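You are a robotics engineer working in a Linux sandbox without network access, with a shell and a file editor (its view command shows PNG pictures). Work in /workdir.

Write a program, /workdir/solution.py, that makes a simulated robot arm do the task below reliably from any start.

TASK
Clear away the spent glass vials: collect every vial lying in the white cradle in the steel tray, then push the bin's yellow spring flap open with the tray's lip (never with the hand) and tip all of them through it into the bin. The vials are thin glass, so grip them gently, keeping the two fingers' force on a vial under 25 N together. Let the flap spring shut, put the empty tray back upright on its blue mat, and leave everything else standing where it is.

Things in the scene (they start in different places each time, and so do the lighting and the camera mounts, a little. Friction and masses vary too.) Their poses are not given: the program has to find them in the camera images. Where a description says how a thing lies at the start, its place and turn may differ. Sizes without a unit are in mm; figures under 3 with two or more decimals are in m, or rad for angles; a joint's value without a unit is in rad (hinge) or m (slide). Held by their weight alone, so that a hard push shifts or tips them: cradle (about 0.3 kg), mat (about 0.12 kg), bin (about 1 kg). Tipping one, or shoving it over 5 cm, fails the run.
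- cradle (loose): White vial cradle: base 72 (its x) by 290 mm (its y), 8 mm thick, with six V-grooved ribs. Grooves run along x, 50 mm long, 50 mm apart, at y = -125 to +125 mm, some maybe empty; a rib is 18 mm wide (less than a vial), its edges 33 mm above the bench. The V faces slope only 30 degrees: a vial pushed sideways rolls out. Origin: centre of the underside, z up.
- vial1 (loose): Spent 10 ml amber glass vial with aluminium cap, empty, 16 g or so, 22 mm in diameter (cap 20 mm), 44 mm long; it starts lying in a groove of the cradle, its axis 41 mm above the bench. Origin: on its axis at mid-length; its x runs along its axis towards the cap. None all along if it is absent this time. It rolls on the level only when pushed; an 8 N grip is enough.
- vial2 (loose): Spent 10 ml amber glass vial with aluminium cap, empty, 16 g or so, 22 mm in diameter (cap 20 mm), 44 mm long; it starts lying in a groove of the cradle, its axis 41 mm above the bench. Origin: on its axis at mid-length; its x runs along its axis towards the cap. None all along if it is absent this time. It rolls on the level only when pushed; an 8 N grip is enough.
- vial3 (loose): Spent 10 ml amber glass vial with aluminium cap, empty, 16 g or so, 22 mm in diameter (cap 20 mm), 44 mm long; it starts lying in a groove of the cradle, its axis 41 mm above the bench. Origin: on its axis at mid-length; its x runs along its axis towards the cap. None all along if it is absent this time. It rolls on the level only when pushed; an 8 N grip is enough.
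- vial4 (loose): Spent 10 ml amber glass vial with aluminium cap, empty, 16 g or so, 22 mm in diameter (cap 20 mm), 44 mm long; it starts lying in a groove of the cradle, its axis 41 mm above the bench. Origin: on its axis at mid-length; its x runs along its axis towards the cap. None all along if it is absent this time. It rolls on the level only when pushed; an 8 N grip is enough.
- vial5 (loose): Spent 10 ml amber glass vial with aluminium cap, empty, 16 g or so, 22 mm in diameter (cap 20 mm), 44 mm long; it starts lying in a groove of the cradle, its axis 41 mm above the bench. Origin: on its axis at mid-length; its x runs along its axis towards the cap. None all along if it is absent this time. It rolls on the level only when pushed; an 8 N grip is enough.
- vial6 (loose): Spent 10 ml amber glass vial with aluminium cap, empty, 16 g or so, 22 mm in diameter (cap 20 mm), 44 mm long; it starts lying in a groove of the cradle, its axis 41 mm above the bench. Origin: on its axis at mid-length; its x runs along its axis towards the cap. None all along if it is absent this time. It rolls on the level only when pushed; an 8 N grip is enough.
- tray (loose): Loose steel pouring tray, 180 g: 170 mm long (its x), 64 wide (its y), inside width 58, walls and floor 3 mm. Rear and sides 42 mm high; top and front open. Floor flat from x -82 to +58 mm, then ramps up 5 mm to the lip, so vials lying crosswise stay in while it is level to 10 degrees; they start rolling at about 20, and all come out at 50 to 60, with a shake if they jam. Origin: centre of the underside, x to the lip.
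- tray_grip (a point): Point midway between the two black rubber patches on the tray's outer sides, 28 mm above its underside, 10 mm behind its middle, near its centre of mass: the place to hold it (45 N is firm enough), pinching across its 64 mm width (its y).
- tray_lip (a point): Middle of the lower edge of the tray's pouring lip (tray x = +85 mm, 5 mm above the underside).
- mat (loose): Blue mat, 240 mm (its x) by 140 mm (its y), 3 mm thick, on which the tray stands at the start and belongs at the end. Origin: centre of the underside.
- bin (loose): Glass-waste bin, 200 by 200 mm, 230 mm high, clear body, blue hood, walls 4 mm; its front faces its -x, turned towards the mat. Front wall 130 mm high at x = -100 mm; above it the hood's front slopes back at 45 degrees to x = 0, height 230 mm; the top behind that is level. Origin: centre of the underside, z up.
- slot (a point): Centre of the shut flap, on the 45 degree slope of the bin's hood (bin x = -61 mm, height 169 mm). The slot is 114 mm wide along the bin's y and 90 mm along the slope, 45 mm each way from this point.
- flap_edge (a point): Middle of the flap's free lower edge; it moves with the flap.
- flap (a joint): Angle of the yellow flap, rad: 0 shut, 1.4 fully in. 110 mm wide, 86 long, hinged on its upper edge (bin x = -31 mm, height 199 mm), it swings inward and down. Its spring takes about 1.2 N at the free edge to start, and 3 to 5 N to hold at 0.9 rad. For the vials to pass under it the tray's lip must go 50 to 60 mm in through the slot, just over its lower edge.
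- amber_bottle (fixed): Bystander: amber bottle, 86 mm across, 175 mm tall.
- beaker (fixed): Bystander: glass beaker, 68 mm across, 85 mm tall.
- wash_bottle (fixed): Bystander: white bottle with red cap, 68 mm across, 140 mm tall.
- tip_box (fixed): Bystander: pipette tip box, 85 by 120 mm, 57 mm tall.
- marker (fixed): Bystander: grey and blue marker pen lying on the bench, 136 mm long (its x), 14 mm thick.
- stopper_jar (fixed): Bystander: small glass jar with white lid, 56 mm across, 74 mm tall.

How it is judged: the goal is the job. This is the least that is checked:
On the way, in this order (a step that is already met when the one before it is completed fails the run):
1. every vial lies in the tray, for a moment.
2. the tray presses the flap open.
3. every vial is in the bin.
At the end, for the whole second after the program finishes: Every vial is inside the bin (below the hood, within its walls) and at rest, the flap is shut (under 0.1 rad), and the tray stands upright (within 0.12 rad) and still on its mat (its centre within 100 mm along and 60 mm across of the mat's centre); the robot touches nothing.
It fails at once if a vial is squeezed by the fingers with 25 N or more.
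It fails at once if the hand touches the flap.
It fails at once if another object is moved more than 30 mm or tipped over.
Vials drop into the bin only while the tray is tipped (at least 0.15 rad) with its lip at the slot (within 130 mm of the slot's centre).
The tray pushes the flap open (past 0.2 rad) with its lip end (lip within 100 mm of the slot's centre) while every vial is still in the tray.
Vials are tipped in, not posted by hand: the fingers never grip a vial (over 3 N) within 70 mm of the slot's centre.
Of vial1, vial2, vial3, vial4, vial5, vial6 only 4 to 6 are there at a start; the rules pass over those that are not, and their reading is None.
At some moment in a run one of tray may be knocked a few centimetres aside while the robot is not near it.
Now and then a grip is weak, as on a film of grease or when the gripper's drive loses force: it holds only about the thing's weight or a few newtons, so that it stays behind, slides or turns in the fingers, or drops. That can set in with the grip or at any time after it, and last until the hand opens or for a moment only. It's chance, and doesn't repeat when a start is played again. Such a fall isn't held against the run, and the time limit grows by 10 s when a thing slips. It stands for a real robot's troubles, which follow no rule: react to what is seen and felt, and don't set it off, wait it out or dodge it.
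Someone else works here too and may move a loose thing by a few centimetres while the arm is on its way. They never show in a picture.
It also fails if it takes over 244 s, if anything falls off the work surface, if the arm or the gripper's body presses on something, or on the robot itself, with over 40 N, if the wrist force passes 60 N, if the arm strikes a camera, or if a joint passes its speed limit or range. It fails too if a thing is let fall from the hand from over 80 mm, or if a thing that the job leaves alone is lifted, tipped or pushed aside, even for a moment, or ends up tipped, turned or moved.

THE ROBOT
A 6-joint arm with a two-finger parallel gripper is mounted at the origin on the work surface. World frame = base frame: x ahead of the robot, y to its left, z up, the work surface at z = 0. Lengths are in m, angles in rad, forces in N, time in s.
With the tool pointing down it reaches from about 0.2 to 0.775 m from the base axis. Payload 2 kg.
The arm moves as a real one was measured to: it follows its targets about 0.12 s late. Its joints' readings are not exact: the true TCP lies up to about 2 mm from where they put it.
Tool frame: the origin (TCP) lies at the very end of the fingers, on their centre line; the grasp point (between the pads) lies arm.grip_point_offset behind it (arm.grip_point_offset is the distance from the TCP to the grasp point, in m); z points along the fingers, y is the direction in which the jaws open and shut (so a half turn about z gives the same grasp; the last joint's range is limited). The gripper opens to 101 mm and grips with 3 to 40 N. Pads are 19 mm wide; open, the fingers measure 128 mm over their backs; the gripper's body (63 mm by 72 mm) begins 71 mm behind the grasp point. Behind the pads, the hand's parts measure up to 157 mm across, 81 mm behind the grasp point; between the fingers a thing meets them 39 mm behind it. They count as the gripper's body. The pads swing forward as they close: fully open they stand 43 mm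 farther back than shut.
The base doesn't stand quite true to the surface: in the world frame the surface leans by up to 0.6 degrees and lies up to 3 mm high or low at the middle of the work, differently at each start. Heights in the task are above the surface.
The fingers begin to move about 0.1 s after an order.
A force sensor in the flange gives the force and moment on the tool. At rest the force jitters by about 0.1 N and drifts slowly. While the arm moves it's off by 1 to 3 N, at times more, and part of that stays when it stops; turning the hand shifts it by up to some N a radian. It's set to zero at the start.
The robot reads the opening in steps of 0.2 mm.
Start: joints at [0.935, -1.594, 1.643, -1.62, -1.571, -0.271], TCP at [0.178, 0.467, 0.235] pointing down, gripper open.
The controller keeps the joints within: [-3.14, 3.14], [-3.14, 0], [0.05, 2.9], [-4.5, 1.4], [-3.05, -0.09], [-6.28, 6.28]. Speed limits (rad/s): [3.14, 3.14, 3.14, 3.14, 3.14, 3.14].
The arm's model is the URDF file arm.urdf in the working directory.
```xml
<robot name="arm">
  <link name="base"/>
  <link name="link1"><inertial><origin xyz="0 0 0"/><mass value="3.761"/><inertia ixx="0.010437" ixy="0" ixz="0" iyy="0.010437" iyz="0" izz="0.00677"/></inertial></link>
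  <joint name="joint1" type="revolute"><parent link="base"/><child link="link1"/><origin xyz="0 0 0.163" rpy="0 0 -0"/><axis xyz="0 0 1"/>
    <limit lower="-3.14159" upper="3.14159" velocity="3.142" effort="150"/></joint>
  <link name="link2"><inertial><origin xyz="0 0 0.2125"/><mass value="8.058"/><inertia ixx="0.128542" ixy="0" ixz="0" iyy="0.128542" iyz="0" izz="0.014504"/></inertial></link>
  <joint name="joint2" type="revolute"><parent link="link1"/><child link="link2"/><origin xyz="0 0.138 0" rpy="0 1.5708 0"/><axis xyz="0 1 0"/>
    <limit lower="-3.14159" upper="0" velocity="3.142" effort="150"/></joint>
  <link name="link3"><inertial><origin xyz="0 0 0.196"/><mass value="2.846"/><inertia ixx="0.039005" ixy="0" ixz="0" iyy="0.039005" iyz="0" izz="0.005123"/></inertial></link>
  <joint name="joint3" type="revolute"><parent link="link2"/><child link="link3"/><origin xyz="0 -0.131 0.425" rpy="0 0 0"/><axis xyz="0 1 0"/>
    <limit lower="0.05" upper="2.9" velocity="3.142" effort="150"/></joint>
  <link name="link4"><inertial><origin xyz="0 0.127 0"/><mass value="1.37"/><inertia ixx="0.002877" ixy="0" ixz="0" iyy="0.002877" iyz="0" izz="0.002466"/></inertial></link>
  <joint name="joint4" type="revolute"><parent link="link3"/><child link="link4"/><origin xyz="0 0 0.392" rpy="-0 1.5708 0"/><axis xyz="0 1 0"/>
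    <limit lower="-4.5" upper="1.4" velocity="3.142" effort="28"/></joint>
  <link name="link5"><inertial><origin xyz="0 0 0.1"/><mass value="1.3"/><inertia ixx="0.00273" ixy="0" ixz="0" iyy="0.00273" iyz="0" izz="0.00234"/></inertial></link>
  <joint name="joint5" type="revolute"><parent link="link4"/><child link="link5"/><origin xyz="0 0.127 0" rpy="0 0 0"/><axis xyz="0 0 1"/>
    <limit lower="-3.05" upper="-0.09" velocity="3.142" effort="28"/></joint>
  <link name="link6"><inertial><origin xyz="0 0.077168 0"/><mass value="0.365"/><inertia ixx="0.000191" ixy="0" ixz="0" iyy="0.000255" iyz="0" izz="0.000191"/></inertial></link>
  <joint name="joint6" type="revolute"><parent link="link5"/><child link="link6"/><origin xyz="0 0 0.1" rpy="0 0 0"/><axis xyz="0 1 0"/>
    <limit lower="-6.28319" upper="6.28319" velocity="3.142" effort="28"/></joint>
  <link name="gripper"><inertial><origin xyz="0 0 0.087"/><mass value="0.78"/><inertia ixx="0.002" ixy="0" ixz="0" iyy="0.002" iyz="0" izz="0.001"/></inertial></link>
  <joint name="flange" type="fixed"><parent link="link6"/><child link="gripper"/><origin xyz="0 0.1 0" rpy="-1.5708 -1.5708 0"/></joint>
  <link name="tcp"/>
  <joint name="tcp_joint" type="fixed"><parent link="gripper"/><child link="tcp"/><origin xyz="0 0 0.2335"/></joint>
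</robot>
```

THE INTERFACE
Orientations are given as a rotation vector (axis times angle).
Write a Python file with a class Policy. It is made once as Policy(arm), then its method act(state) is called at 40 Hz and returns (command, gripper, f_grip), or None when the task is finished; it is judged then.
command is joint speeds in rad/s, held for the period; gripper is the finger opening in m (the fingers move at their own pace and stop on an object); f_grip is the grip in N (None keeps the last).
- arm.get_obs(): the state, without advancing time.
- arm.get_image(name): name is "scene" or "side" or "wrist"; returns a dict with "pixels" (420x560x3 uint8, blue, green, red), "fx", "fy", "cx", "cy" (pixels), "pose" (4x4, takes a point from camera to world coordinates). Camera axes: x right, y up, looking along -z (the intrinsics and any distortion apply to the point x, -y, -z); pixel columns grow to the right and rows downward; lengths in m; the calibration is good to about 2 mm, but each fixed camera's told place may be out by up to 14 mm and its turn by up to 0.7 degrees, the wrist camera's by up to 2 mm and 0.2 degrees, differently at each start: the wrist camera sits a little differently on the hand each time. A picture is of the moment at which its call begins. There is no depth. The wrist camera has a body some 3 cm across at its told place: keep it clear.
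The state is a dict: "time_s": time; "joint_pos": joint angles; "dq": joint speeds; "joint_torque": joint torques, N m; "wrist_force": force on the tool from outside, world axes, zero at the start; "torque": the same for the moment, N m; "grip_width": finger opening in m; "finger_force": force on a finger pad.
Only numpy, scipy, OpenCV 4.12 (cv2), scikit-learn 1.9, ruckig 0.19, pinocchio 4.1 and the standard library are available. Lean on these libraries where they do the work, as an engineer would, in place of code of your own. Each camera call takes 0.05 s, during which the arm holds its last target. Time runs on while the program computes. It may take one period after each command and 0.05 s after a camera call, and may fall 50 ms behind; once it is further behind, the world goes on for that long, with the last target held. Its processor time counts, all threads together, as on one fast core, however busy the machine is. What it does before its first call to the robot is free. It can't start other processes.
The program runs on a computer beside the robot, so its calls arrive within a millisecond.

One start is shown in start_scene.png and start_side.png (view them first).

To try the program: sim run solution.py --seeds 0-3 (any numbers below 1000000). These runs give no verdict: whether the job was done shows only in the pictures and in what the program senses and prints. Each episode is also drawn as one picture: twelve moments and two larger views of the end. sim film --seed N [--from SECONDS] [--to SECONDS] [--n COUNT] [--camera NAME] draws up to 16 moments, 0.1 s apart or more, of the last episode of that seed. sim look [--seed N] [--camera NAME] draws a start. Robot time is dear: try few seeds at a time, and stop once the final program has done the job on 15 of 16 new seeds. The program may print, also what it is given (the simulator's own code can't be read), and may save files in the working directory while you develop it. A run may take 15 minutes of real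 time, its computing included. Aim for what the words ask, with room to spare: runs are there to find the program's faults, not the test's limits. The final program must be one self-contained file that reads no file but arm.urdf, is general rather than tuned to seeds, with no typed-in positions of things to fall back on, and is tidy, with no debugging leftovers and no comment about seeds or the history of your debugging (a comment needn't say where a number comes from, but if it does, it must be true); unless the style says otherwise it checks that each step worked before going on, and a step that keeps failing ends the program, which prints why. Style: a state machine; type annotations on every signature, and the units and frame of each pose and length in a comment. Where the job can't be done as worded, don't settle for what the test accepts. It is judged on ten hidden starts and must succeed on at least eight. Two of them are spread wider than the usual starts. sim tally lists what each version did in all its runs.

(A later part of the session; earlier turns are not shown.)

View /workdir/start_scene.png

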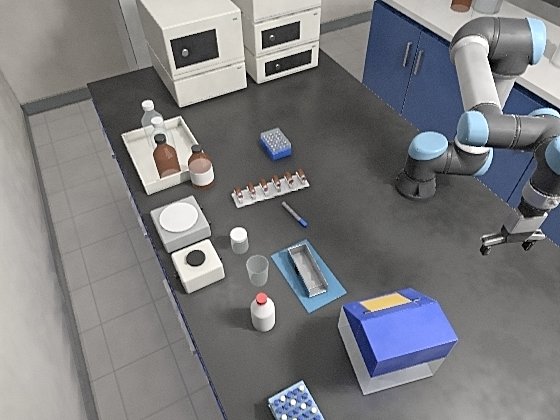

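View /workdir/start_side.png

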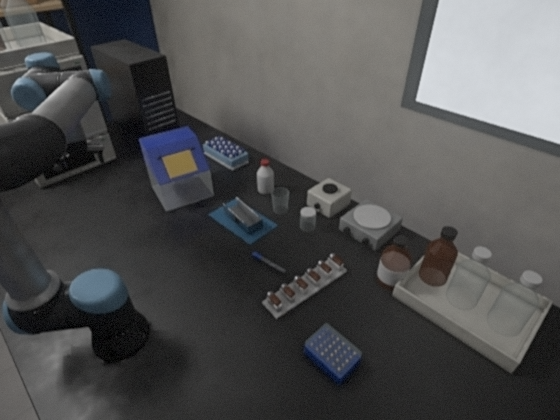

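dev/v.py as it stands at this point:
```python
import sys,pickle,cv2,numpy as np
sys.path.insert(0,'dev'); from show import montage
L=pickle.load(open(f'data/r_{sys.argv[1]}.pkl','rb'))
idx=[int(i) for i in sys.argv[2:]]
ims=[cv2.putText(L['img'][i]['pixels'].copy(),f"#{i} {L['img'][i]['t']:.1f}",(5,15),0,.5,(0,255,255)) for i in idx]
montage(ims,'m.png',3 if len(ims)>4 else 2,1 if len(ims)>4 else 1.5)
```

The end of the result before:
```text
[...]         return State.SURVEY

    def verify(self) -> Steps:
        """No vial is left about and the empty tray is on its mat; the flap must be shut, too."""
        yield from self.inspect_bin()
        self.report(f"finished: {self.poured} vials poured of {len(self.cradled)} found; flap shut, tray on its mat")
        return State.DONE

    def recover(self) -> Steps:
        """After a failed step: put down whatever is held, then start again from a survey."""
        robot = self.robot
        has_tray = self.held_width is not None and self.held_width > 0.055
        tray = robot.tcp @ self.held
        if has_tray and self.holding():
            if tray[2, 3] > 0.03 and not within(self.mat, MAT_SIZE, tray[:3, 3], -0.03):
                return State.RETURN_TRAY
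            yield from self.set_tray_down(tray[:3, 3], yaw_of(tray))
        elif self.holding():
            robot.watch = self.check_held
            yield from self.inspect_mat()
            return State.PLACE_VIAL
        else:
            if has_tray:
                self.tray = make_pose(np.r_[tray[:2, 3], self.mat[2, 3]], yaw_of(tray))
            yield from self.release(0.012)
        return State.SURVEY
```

```bash
cd /workdir && sim film --seed 8 --from 11.5 --to 24.5 --n 16; cat data/r_2427b.txt | head -60; sim tally | tail -30
```

```text
picture: /workdir/pics/part_2_8.png
0.1 #0 == survey
5.7 #6 locate_mat [0.5183 0.09   0.0004]@76.2 1.0000
5.7 #6 locate_tray [0.502  0.0828 0.0034]@66.9 1.0000
5.7 #6 tray_load 0 -0.0820 
5.7 #6 !! 5 vials loose, 0 in the tray, 0 poured
5.7 #6 == pick_vial
8.9 #8 triangulate [ 0.4284 -0.3138  0.0434] 
8.9 #8 grasp [ 0.4284 -0.3138  0.0434] -77.7733 up False hem False 0 -> [ 0.4284 -0.3138  0.0347]@102.2 0.0220 0.0000
12.8 #9 == place_vial
13.0 #9 !! PLACE_VIAL failed: the thing slipped out of the fingers
13.0 #9 == recover
13.4 #9 == survey
19.9 #13 locate_mat [0.5183 0.09   0.0004]@76.2 1.0000
19.9 #13 locate_tray [0.5019 0.0828 0.0034]@66.9 1.0000
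19.9 #13 tray_load 0 -0.0820 
19.9 #13 !! 4 vials loose, 0 in the tray, 0 poured
19.9 #13 == pick_vial
23.0 #15 triangulate [ 0.5268 -0.2938  0.0438] 
23.0 #15 grasp [ 0.5268 -0.2938  0.0438] -77.8485 up False hem False 0 -> [ 0.5268 -0.2938  0.0351]@102.2 0.0220 0.0000
27.0 #16 == place_vial
28.9 #17 locate_tray [0.5015 0.0827 0.0034]@66.7 1.0000
28.9 #17 tray_load 0 -0.0820 
28.9 #17 vial_offset 0.0050 
33.4 #17 == pick_vial
36.2 #19 triangulate [ 0.5759 -0.2844  0.0433] 
36.2 #19 grasp [ 0.5759 -0.2844  0.0433] -78.3236 up False hem False 0 -> [ 0.5759 -0.2844  0.0346]@101.7 0.0220 0.0000
40.2 #20 == place_vial
40.8 #20 !! PLACE_VIAL failed: the thing slipped out of the fingers
40.8 #20 == recover
41.1 #20 == survey
47.0 #24 locate_mat [0.5183 0.0899 0.0005]@76.2 0.8316
47.0 #24 locate_tray [0.4759 0.0556 0.0035]@67.7 1.0000
47.0 #24 tray_load 1 -0.0020 
47.0 #24 !! 3 vials loose, 1 in the tray, 0 poured
47.0 #24 == pick_vial
50.5 #27 triangulate [ 0.4798 -0.1656  0.0137] 
50.5 #27 grasp [ 0.4798 -0.1656  0.0137] 18.8066 up False hem False 0 -> [ 0.4798 -0.1656  0.0049]@18.8 0.0220 0.0000
54.7 #28 == place_vial
55.9 #29 locate_tray [0.4755 0.0553 0.0035]@67.5 1.0000
55.9 #29 tray_load 1 -0.0010 
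55.9 #29 vial_offset -0.0050 
61.7 #29 == pick_vial
64.4 #31 triangulate [ 0.6247 -0.273   0.043 ] 
64.4 #31 grasp [ 0.6247 -0.273   0.043 ] -78.9372 up False hem False 0 -> [ 0.6247 -0.273   0.0342]@101.1 0.0220 0.0000
68.4 #32 == place_vial
69.3 #32 !! PLACE_VIAL failed: the thing slipped out of the fingers
69.3 #32 == recover
69.6 #32 == survey
75.3 #36 locate_mat [0.5182 0.0899 0.0005]@76.2 0.8421
75.3 #36 locate_tray [0.4756 0.055  0.0035]@67.6 1.0000
75.3 #36 tray_load 2 -0.0230 
75.3 #36 !! 2 vials loose, 2 in the tray, 0 poured
75.3 #36 == pick_vial
78.7 #39 triangulate [ 0.4853 -0.1074  0.0129] 
78.7 #39 grasp [ 0.4853 -0.1074  0.0129] 38.4720 up False hem False 0 -> [ 0.4853 -0.1074  0.0042]@38.5 0.0220 0.0000
82.1 #40 !! PICK_VIAL failed: the grip has gone weak
82.1 #40 == recover
82.4 #40 == survey
88.7 #44 locate_mat [0.5183 0.0899 0.0004]@76.2 0.8421
88.7 #44 locate_tray [0.4756 0.055  0.0034]@67.6 1.0000
version 1, dev/probe0.py: 1 runs, on seeds 0; peak wrist force 0 N, highest fall 0 mm, largest shift of a thing to be left alone 0 mm
version 2, dev/probe1.py: 3 runs, on seeds 0-1,6; peak wrist force 1 N, highest fall 0 mm, largest shift of a thing to be left alone 0 mm
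version 3, dev/dbg.py: 1 runs, on seeds 0; peak wrist force 10 N, highest fall 0 mm, largest shift of a thing to be left alone 0 mm
version 4, dev/dbg.py: 1 runs, on seeds 0; peak wrist force 5 N, highest fall 97 mm, largest shift of a thing to be left alone 0 mm
version 5, dev/dbg.py: 2 runs, on seeds 0-1; peak wrist force 13 N, highest fall 69 mm, largest shift of a thing to be left alone 0 mm
version 6, dev/probe2.py: 4 runs, on seeds 0-3; peak wrist force 7 N, highest fall 0 mm, largest shift of a thing to be left alone 0 mm
version 7, dev/dbg.py: 12 runs, on seeds 0-11; peak wrist force 15 N, highest fall 98 mm, largest shift of a thing to be left alone 0 mm
version 8, dev/dbg.py: 4 runs, on seeds 102,108,119,126; peak wrist force 24 N, highest fall 89 mm, largest shift of a thing to be left alone 0 mm
version 9, dev/dbg1.py: 2 runs, on seeds 8-9; peak wrist force 77 N, highest fall 106 mm, largest shift of a thing to be left alone 0 mm
The program as it stands hasn't run.
```

View /workdir/pics/part_2_8.png

```bash
cd /workdir && sim --help; sim tally --help; ls -la . pics | head -80; ls /tmp/bash_jobs.*/ | wc -l; grep -l "highest fall\|fall" /tmp/bash_jobs.*/*/stdout | head -30
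```

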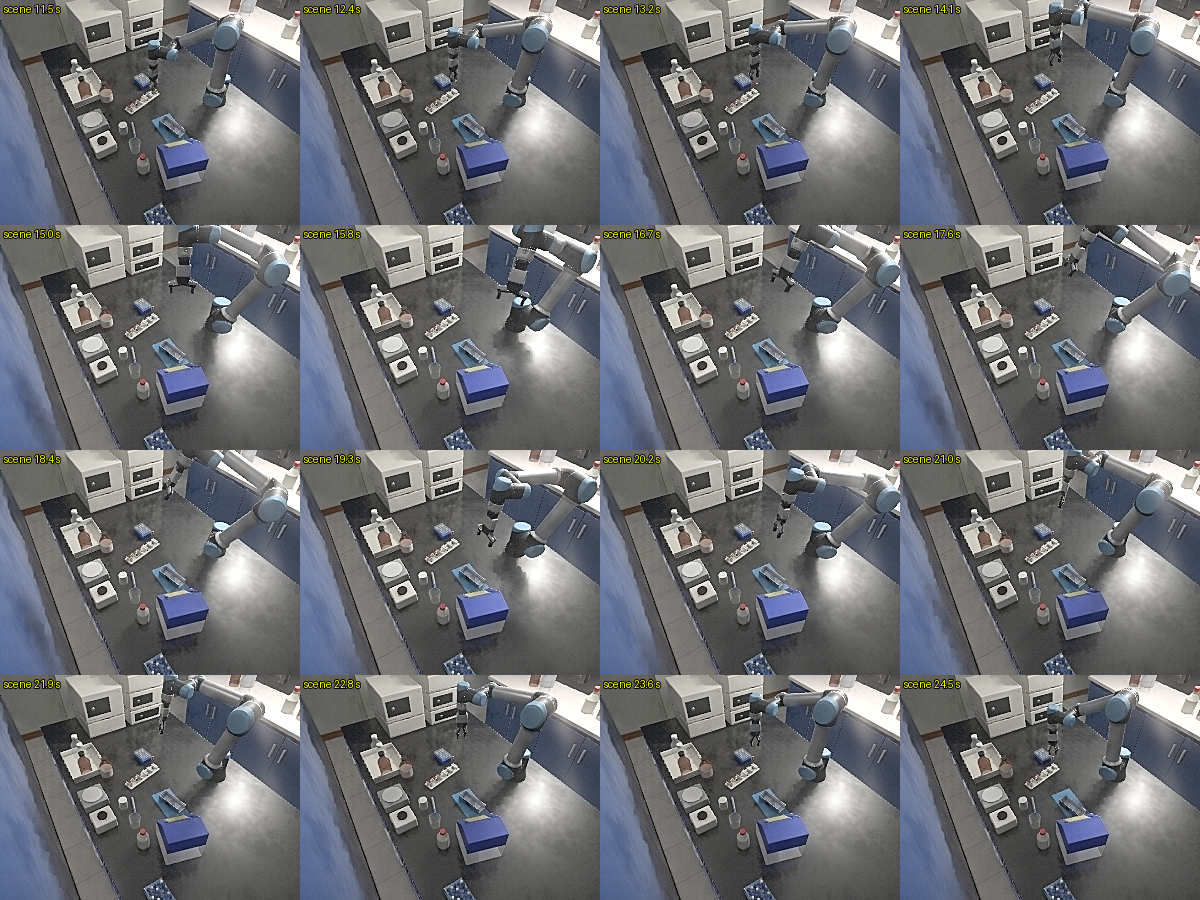

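```text
usage: sim [-h] {run,look,film,tally} ...

positional arguments:
  {run,look,film,tally}

options:
  -h, --help            show this help message and exit
usage: sim tally [-h] [program]

positional arguments:
  program

options:
  -h, --help  show this help message and exit
.:
total 3388
drwxr-xr-x  5 agent agent    4096 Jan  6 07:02 .
drwxr-xr-x 23 root  root     4096 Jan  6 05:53 ..
-rw-r--r--  1 agent agent    2854 Jan  1  1970 arm.urdf
drwxr-xr-x  2 agent agent    4096 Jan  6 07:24 data
drwxr-xr-x  2 agent agent    4096 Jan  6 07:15 dev
-rw-r--r--  1 agent agent 2689423 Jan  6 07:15 m.png
drwxr-xr-x  2 agent agent    4096 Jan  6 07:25 pics
-rw-r--r--  1 agent agent   65496 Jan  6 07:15 solution.py
-rw-r--r--  1 agent agent  367061 Jan  1  1970 start_scene.png
-rw-r--r--  1 agent agent  318375 Jan  1  1970 start_side.png

pics:
total 70668
drwxr-xr-x 2 agent agent    4096 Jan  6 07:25 .
drwxr-xr-x 5 agent agent    4096 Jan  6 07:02 ..
-rw-r--r-- 1 agent agent 1970180 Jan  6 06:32 film_12_0.png
-rw-r--r-- 1 agent agent 1977554 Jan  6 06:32 film_12_1.png
-rw-r--r-- 1 agent agent 1928398 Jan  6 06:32 film_12_2.png
-rw-r--r-- 1 agent agent 1999321 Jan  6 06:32 film_12_3.png
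-rw-r--r-- 1 agent agent 1906906 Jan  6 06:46 film_16_0.png
-rw-r--r-- 1 agent agent 2006806 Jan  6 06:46 film_16_1.png
-rw-r--r-- 1 agent agent 1998219 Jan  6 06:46 film_16_2.png
-rw-r--r-- 1 agent agent 1989687 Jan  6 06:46 film_16_3.png
-rw-r--r-- 1 agent agent 1979493 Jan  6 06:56 film_24_10.png
-rw-r--r-- 1 agent agent 1981053 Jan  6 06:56 film_24_11.png
-rw-r--r-- 1 agent agent 1901203 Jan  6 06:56 film_24_4.png
-rw-r--r-- 1 agent agent 1947318 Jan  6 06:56 film_24_5.png
-rw-r--r-- 1 agent agent 1781445 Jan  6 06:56 film_24_6.png
-rw-r--r-- 1 agent agent 1949980 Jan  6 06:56 film_24_7.png
-rw-r--r-- 1 agent agent 2058297 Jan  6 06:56 film_24_8.png
-rw-r--r-- 1 agent agent 1967385 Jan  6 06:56 film_24_9.png
-rw-r--r-- 1 agent agent 2006926 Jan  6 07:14 film_28_102.png
-rw-r--r-- 1 agent agent 1998626 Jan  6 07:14 film_28_108.png
-rw-r--r-- 1 agent agent 2043847 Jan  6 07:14 film_28_119.png
-rw-r--r-- 1 agent agent 2010875 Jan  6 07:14 film_28_126.png
-rw-r--r-- 1 agent agent 2080294 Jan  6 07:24 film_30_8.png
-rw-r--r-- 1 agent agent 2003889 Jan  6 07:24 film_30_9.png
-rw-r--r-- 1 agent agent 1866548 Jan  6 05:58 film_3_0.png
-rw-r--r-- 1 agent agent 1924790 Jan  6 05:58 film_3_1.png
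-rw-r--r-- 1 agent agent 1693861 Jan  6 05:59 film_4_6.png
-rw-r--r-- 1 agent agent 1930922 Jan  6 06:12 film_5_0.png
-rw-r--r-- 1 agent agent 1948097 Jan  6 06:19 film_6_0.png
-rw-r--r-- 1 agent agent 1970125 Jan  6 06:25 film_8_0.png
-rw-r--r-- 1 agent agent 1976034 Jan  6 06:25 film_8_1.png
-rw-r--r-- 1 agent agent  383335 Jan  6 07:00 look_15.png
-rw-r--r-- 1 agent agent  376202 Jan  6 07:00 look_16.png
-rw-r--r-- 1 agent agent  375815 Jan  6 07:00 look_17.png
-rw-r--r-- 1 agent agent  377899 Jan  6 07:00 look_18.png
-rw-r--r-- 1 agent agent  375506 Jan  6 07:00 look_19.png
-rw-r--r-- 1 agent agent  369935 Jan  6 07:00 look_20.png
-rw-r--r-- 1 agent agent  377383 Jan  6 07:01 look_21.png
-rw-r--r-- 1 agent agent  380909 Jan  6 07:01 look_22.png
-rw-r--r-- 1 agent agent  375583 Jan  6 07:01 look_23.png
-rw-r--r-- 1 agent agent  363778 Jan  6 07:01 look_24.png
-rw-r--r-- 1 agent agent  373616 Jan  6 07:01 look_25.png
-rw-r--r-- 1 agent agent  374885 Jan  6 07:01 look_26.png
-rw-r--r-- 1 agent agent  368358 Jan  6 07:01 look_27.png
-rw-r--r-- 1 agent agent  376245 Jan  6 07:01 look_28.png
-rw-r--r-- 1 agent agent  374465 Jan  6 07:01 look_29.png
-rw-r--r-- 1 agent agent  378374 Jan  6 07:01 look_30.png
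-rw-r--r-- 1 agent agent  375398 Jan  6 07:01 look_31.png
-rw-r--r-- 1 agent agent  364545 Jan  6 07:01 look_32.png
-rw-r--r-- 1 agent agent  367375 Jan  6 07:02 look_33.png
-rw-r--r-- 1 agent agent  376855 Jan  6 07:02 look_34.png
-rw-r--r-- 1 agent agent  366913 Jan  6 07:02 look_35.png
-rw-r--r-- 1 agent agent  375581 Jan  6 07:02 look_36.png
-rw-r--r-- 1 agent agent  371931 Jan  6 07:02 look_37.png
-rw-r--r-- 1 agent agent  378536 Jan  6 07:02 look_38.png
-rw-r--r-- 1 agent agent  374827 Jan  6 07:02 look_39.png
-rw-r--r-- 1 agent agent  371615 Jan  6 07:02 look_40.png
-rw-r--r-- 1 agent agent  366581 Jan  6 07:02 look_41.png
-rw-r--r-- 1 agent agent  362392 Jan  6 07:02 look_42.png
-rw-r--r-- 1 agent agent  374827 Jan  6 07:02 look_43.png
-rw-r--r-- 1 agent agent  380184 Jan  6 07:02 look_44.png
-rw-r--r-- 1 agent agent 1321344 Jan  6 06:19 part_0_0.png
-rw-r--r-- 1 agent agent 1137195 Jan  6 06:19 part_1_0.png
-rw-r--r-- 1 agent agent 1785158 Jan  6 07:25 part_2_8.png
1
```

```bash
cd /workdir && sim film --seed 8 --from 21.5 --to 24.5 --n 12 --camera wrist; python3 dev/v.py 2427b 3 12 11 14 15 35; ls /tmp/bash_jobs.*/ 
```

```text
picture: /workdir/pics/part_3_8.png
539029537287
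```

View /workdir/pics/part_3_8.png

View /workdir/m.png

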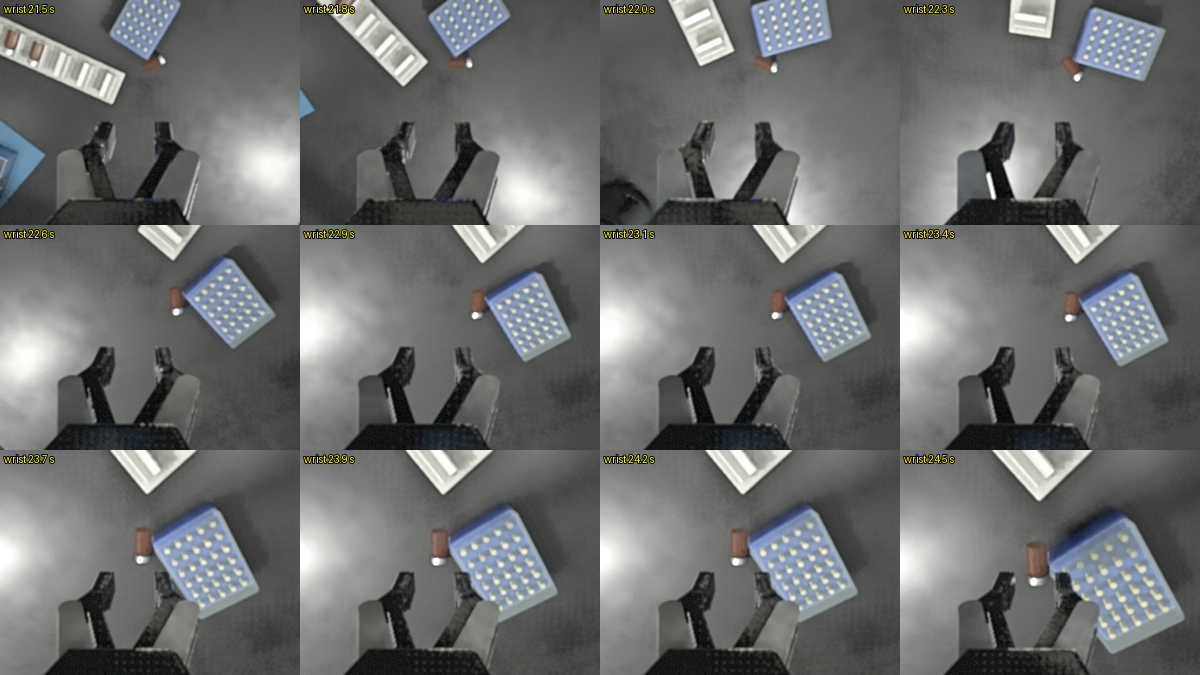

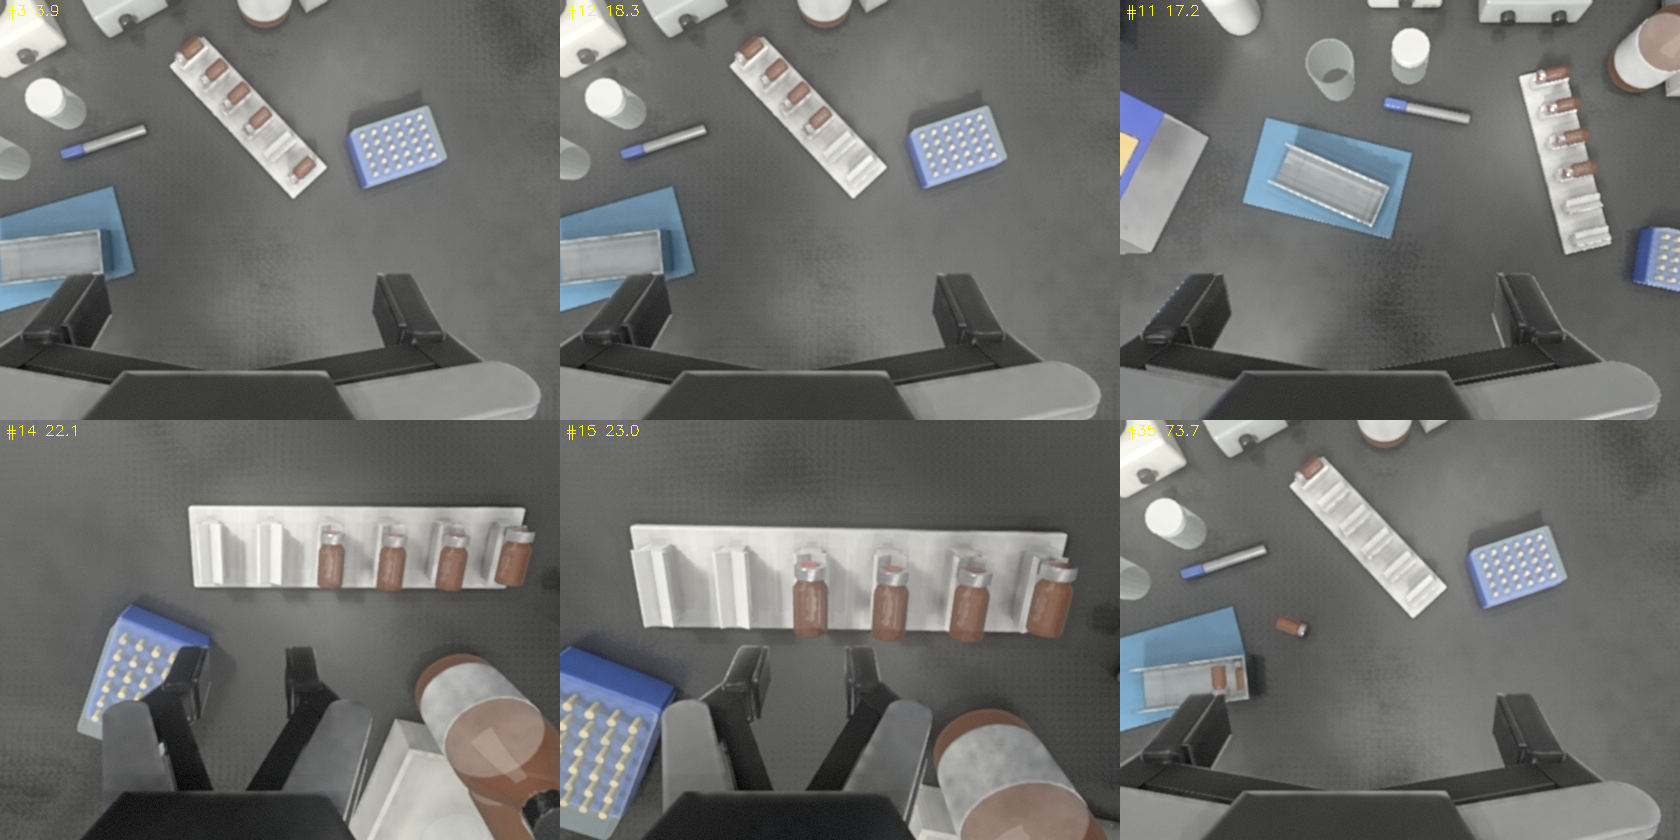

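```bash
cd /workdir && sim film --seed 9 --from 12.7 --to 16 --n 9 --camera side; sim film --seed 9 --from 12.7 --to 14.3 --n 16 --camera wrist; python3 - <<'E'
import pickle,cv2,numpy as np
L=pickle.load(open('data/r_2427b.pkl','rb'))
ims=[i for i in L['img'] if i['name']!='wrist']
print([(i['name'],round(i['t'],1)) for i in ims])
a=[i for i in ims if i['name']=='scene'];b=[i for i in ims if i['name']=='side']
m=np.vstack([np.hstack([a[0]['pixels'],a[-1]['pixels']]),np.hstack([b[0]['pixels'],b[-1]['pixels']])])
cv2.imwrite('m.png',cv2.resize(m,None,fx=1.6,fy=1.6,interpolation=cv2.INTER_CUBIC))
E
```

```text
picture: /workdir/pics/part_4_9.png
picture: /workdir/pics/part_5_9.png
[('side', 3.9), ('scene', 3.9), ('scene', 136.8), ('scene', 144.5), ('scene', 146.2), ('scene', 148.2), ('scene', 162.4), ('scene', 162.4), ('side', 162.4)]
```

View /workdir/m.png

View /workdir/pics/part_5_9.png

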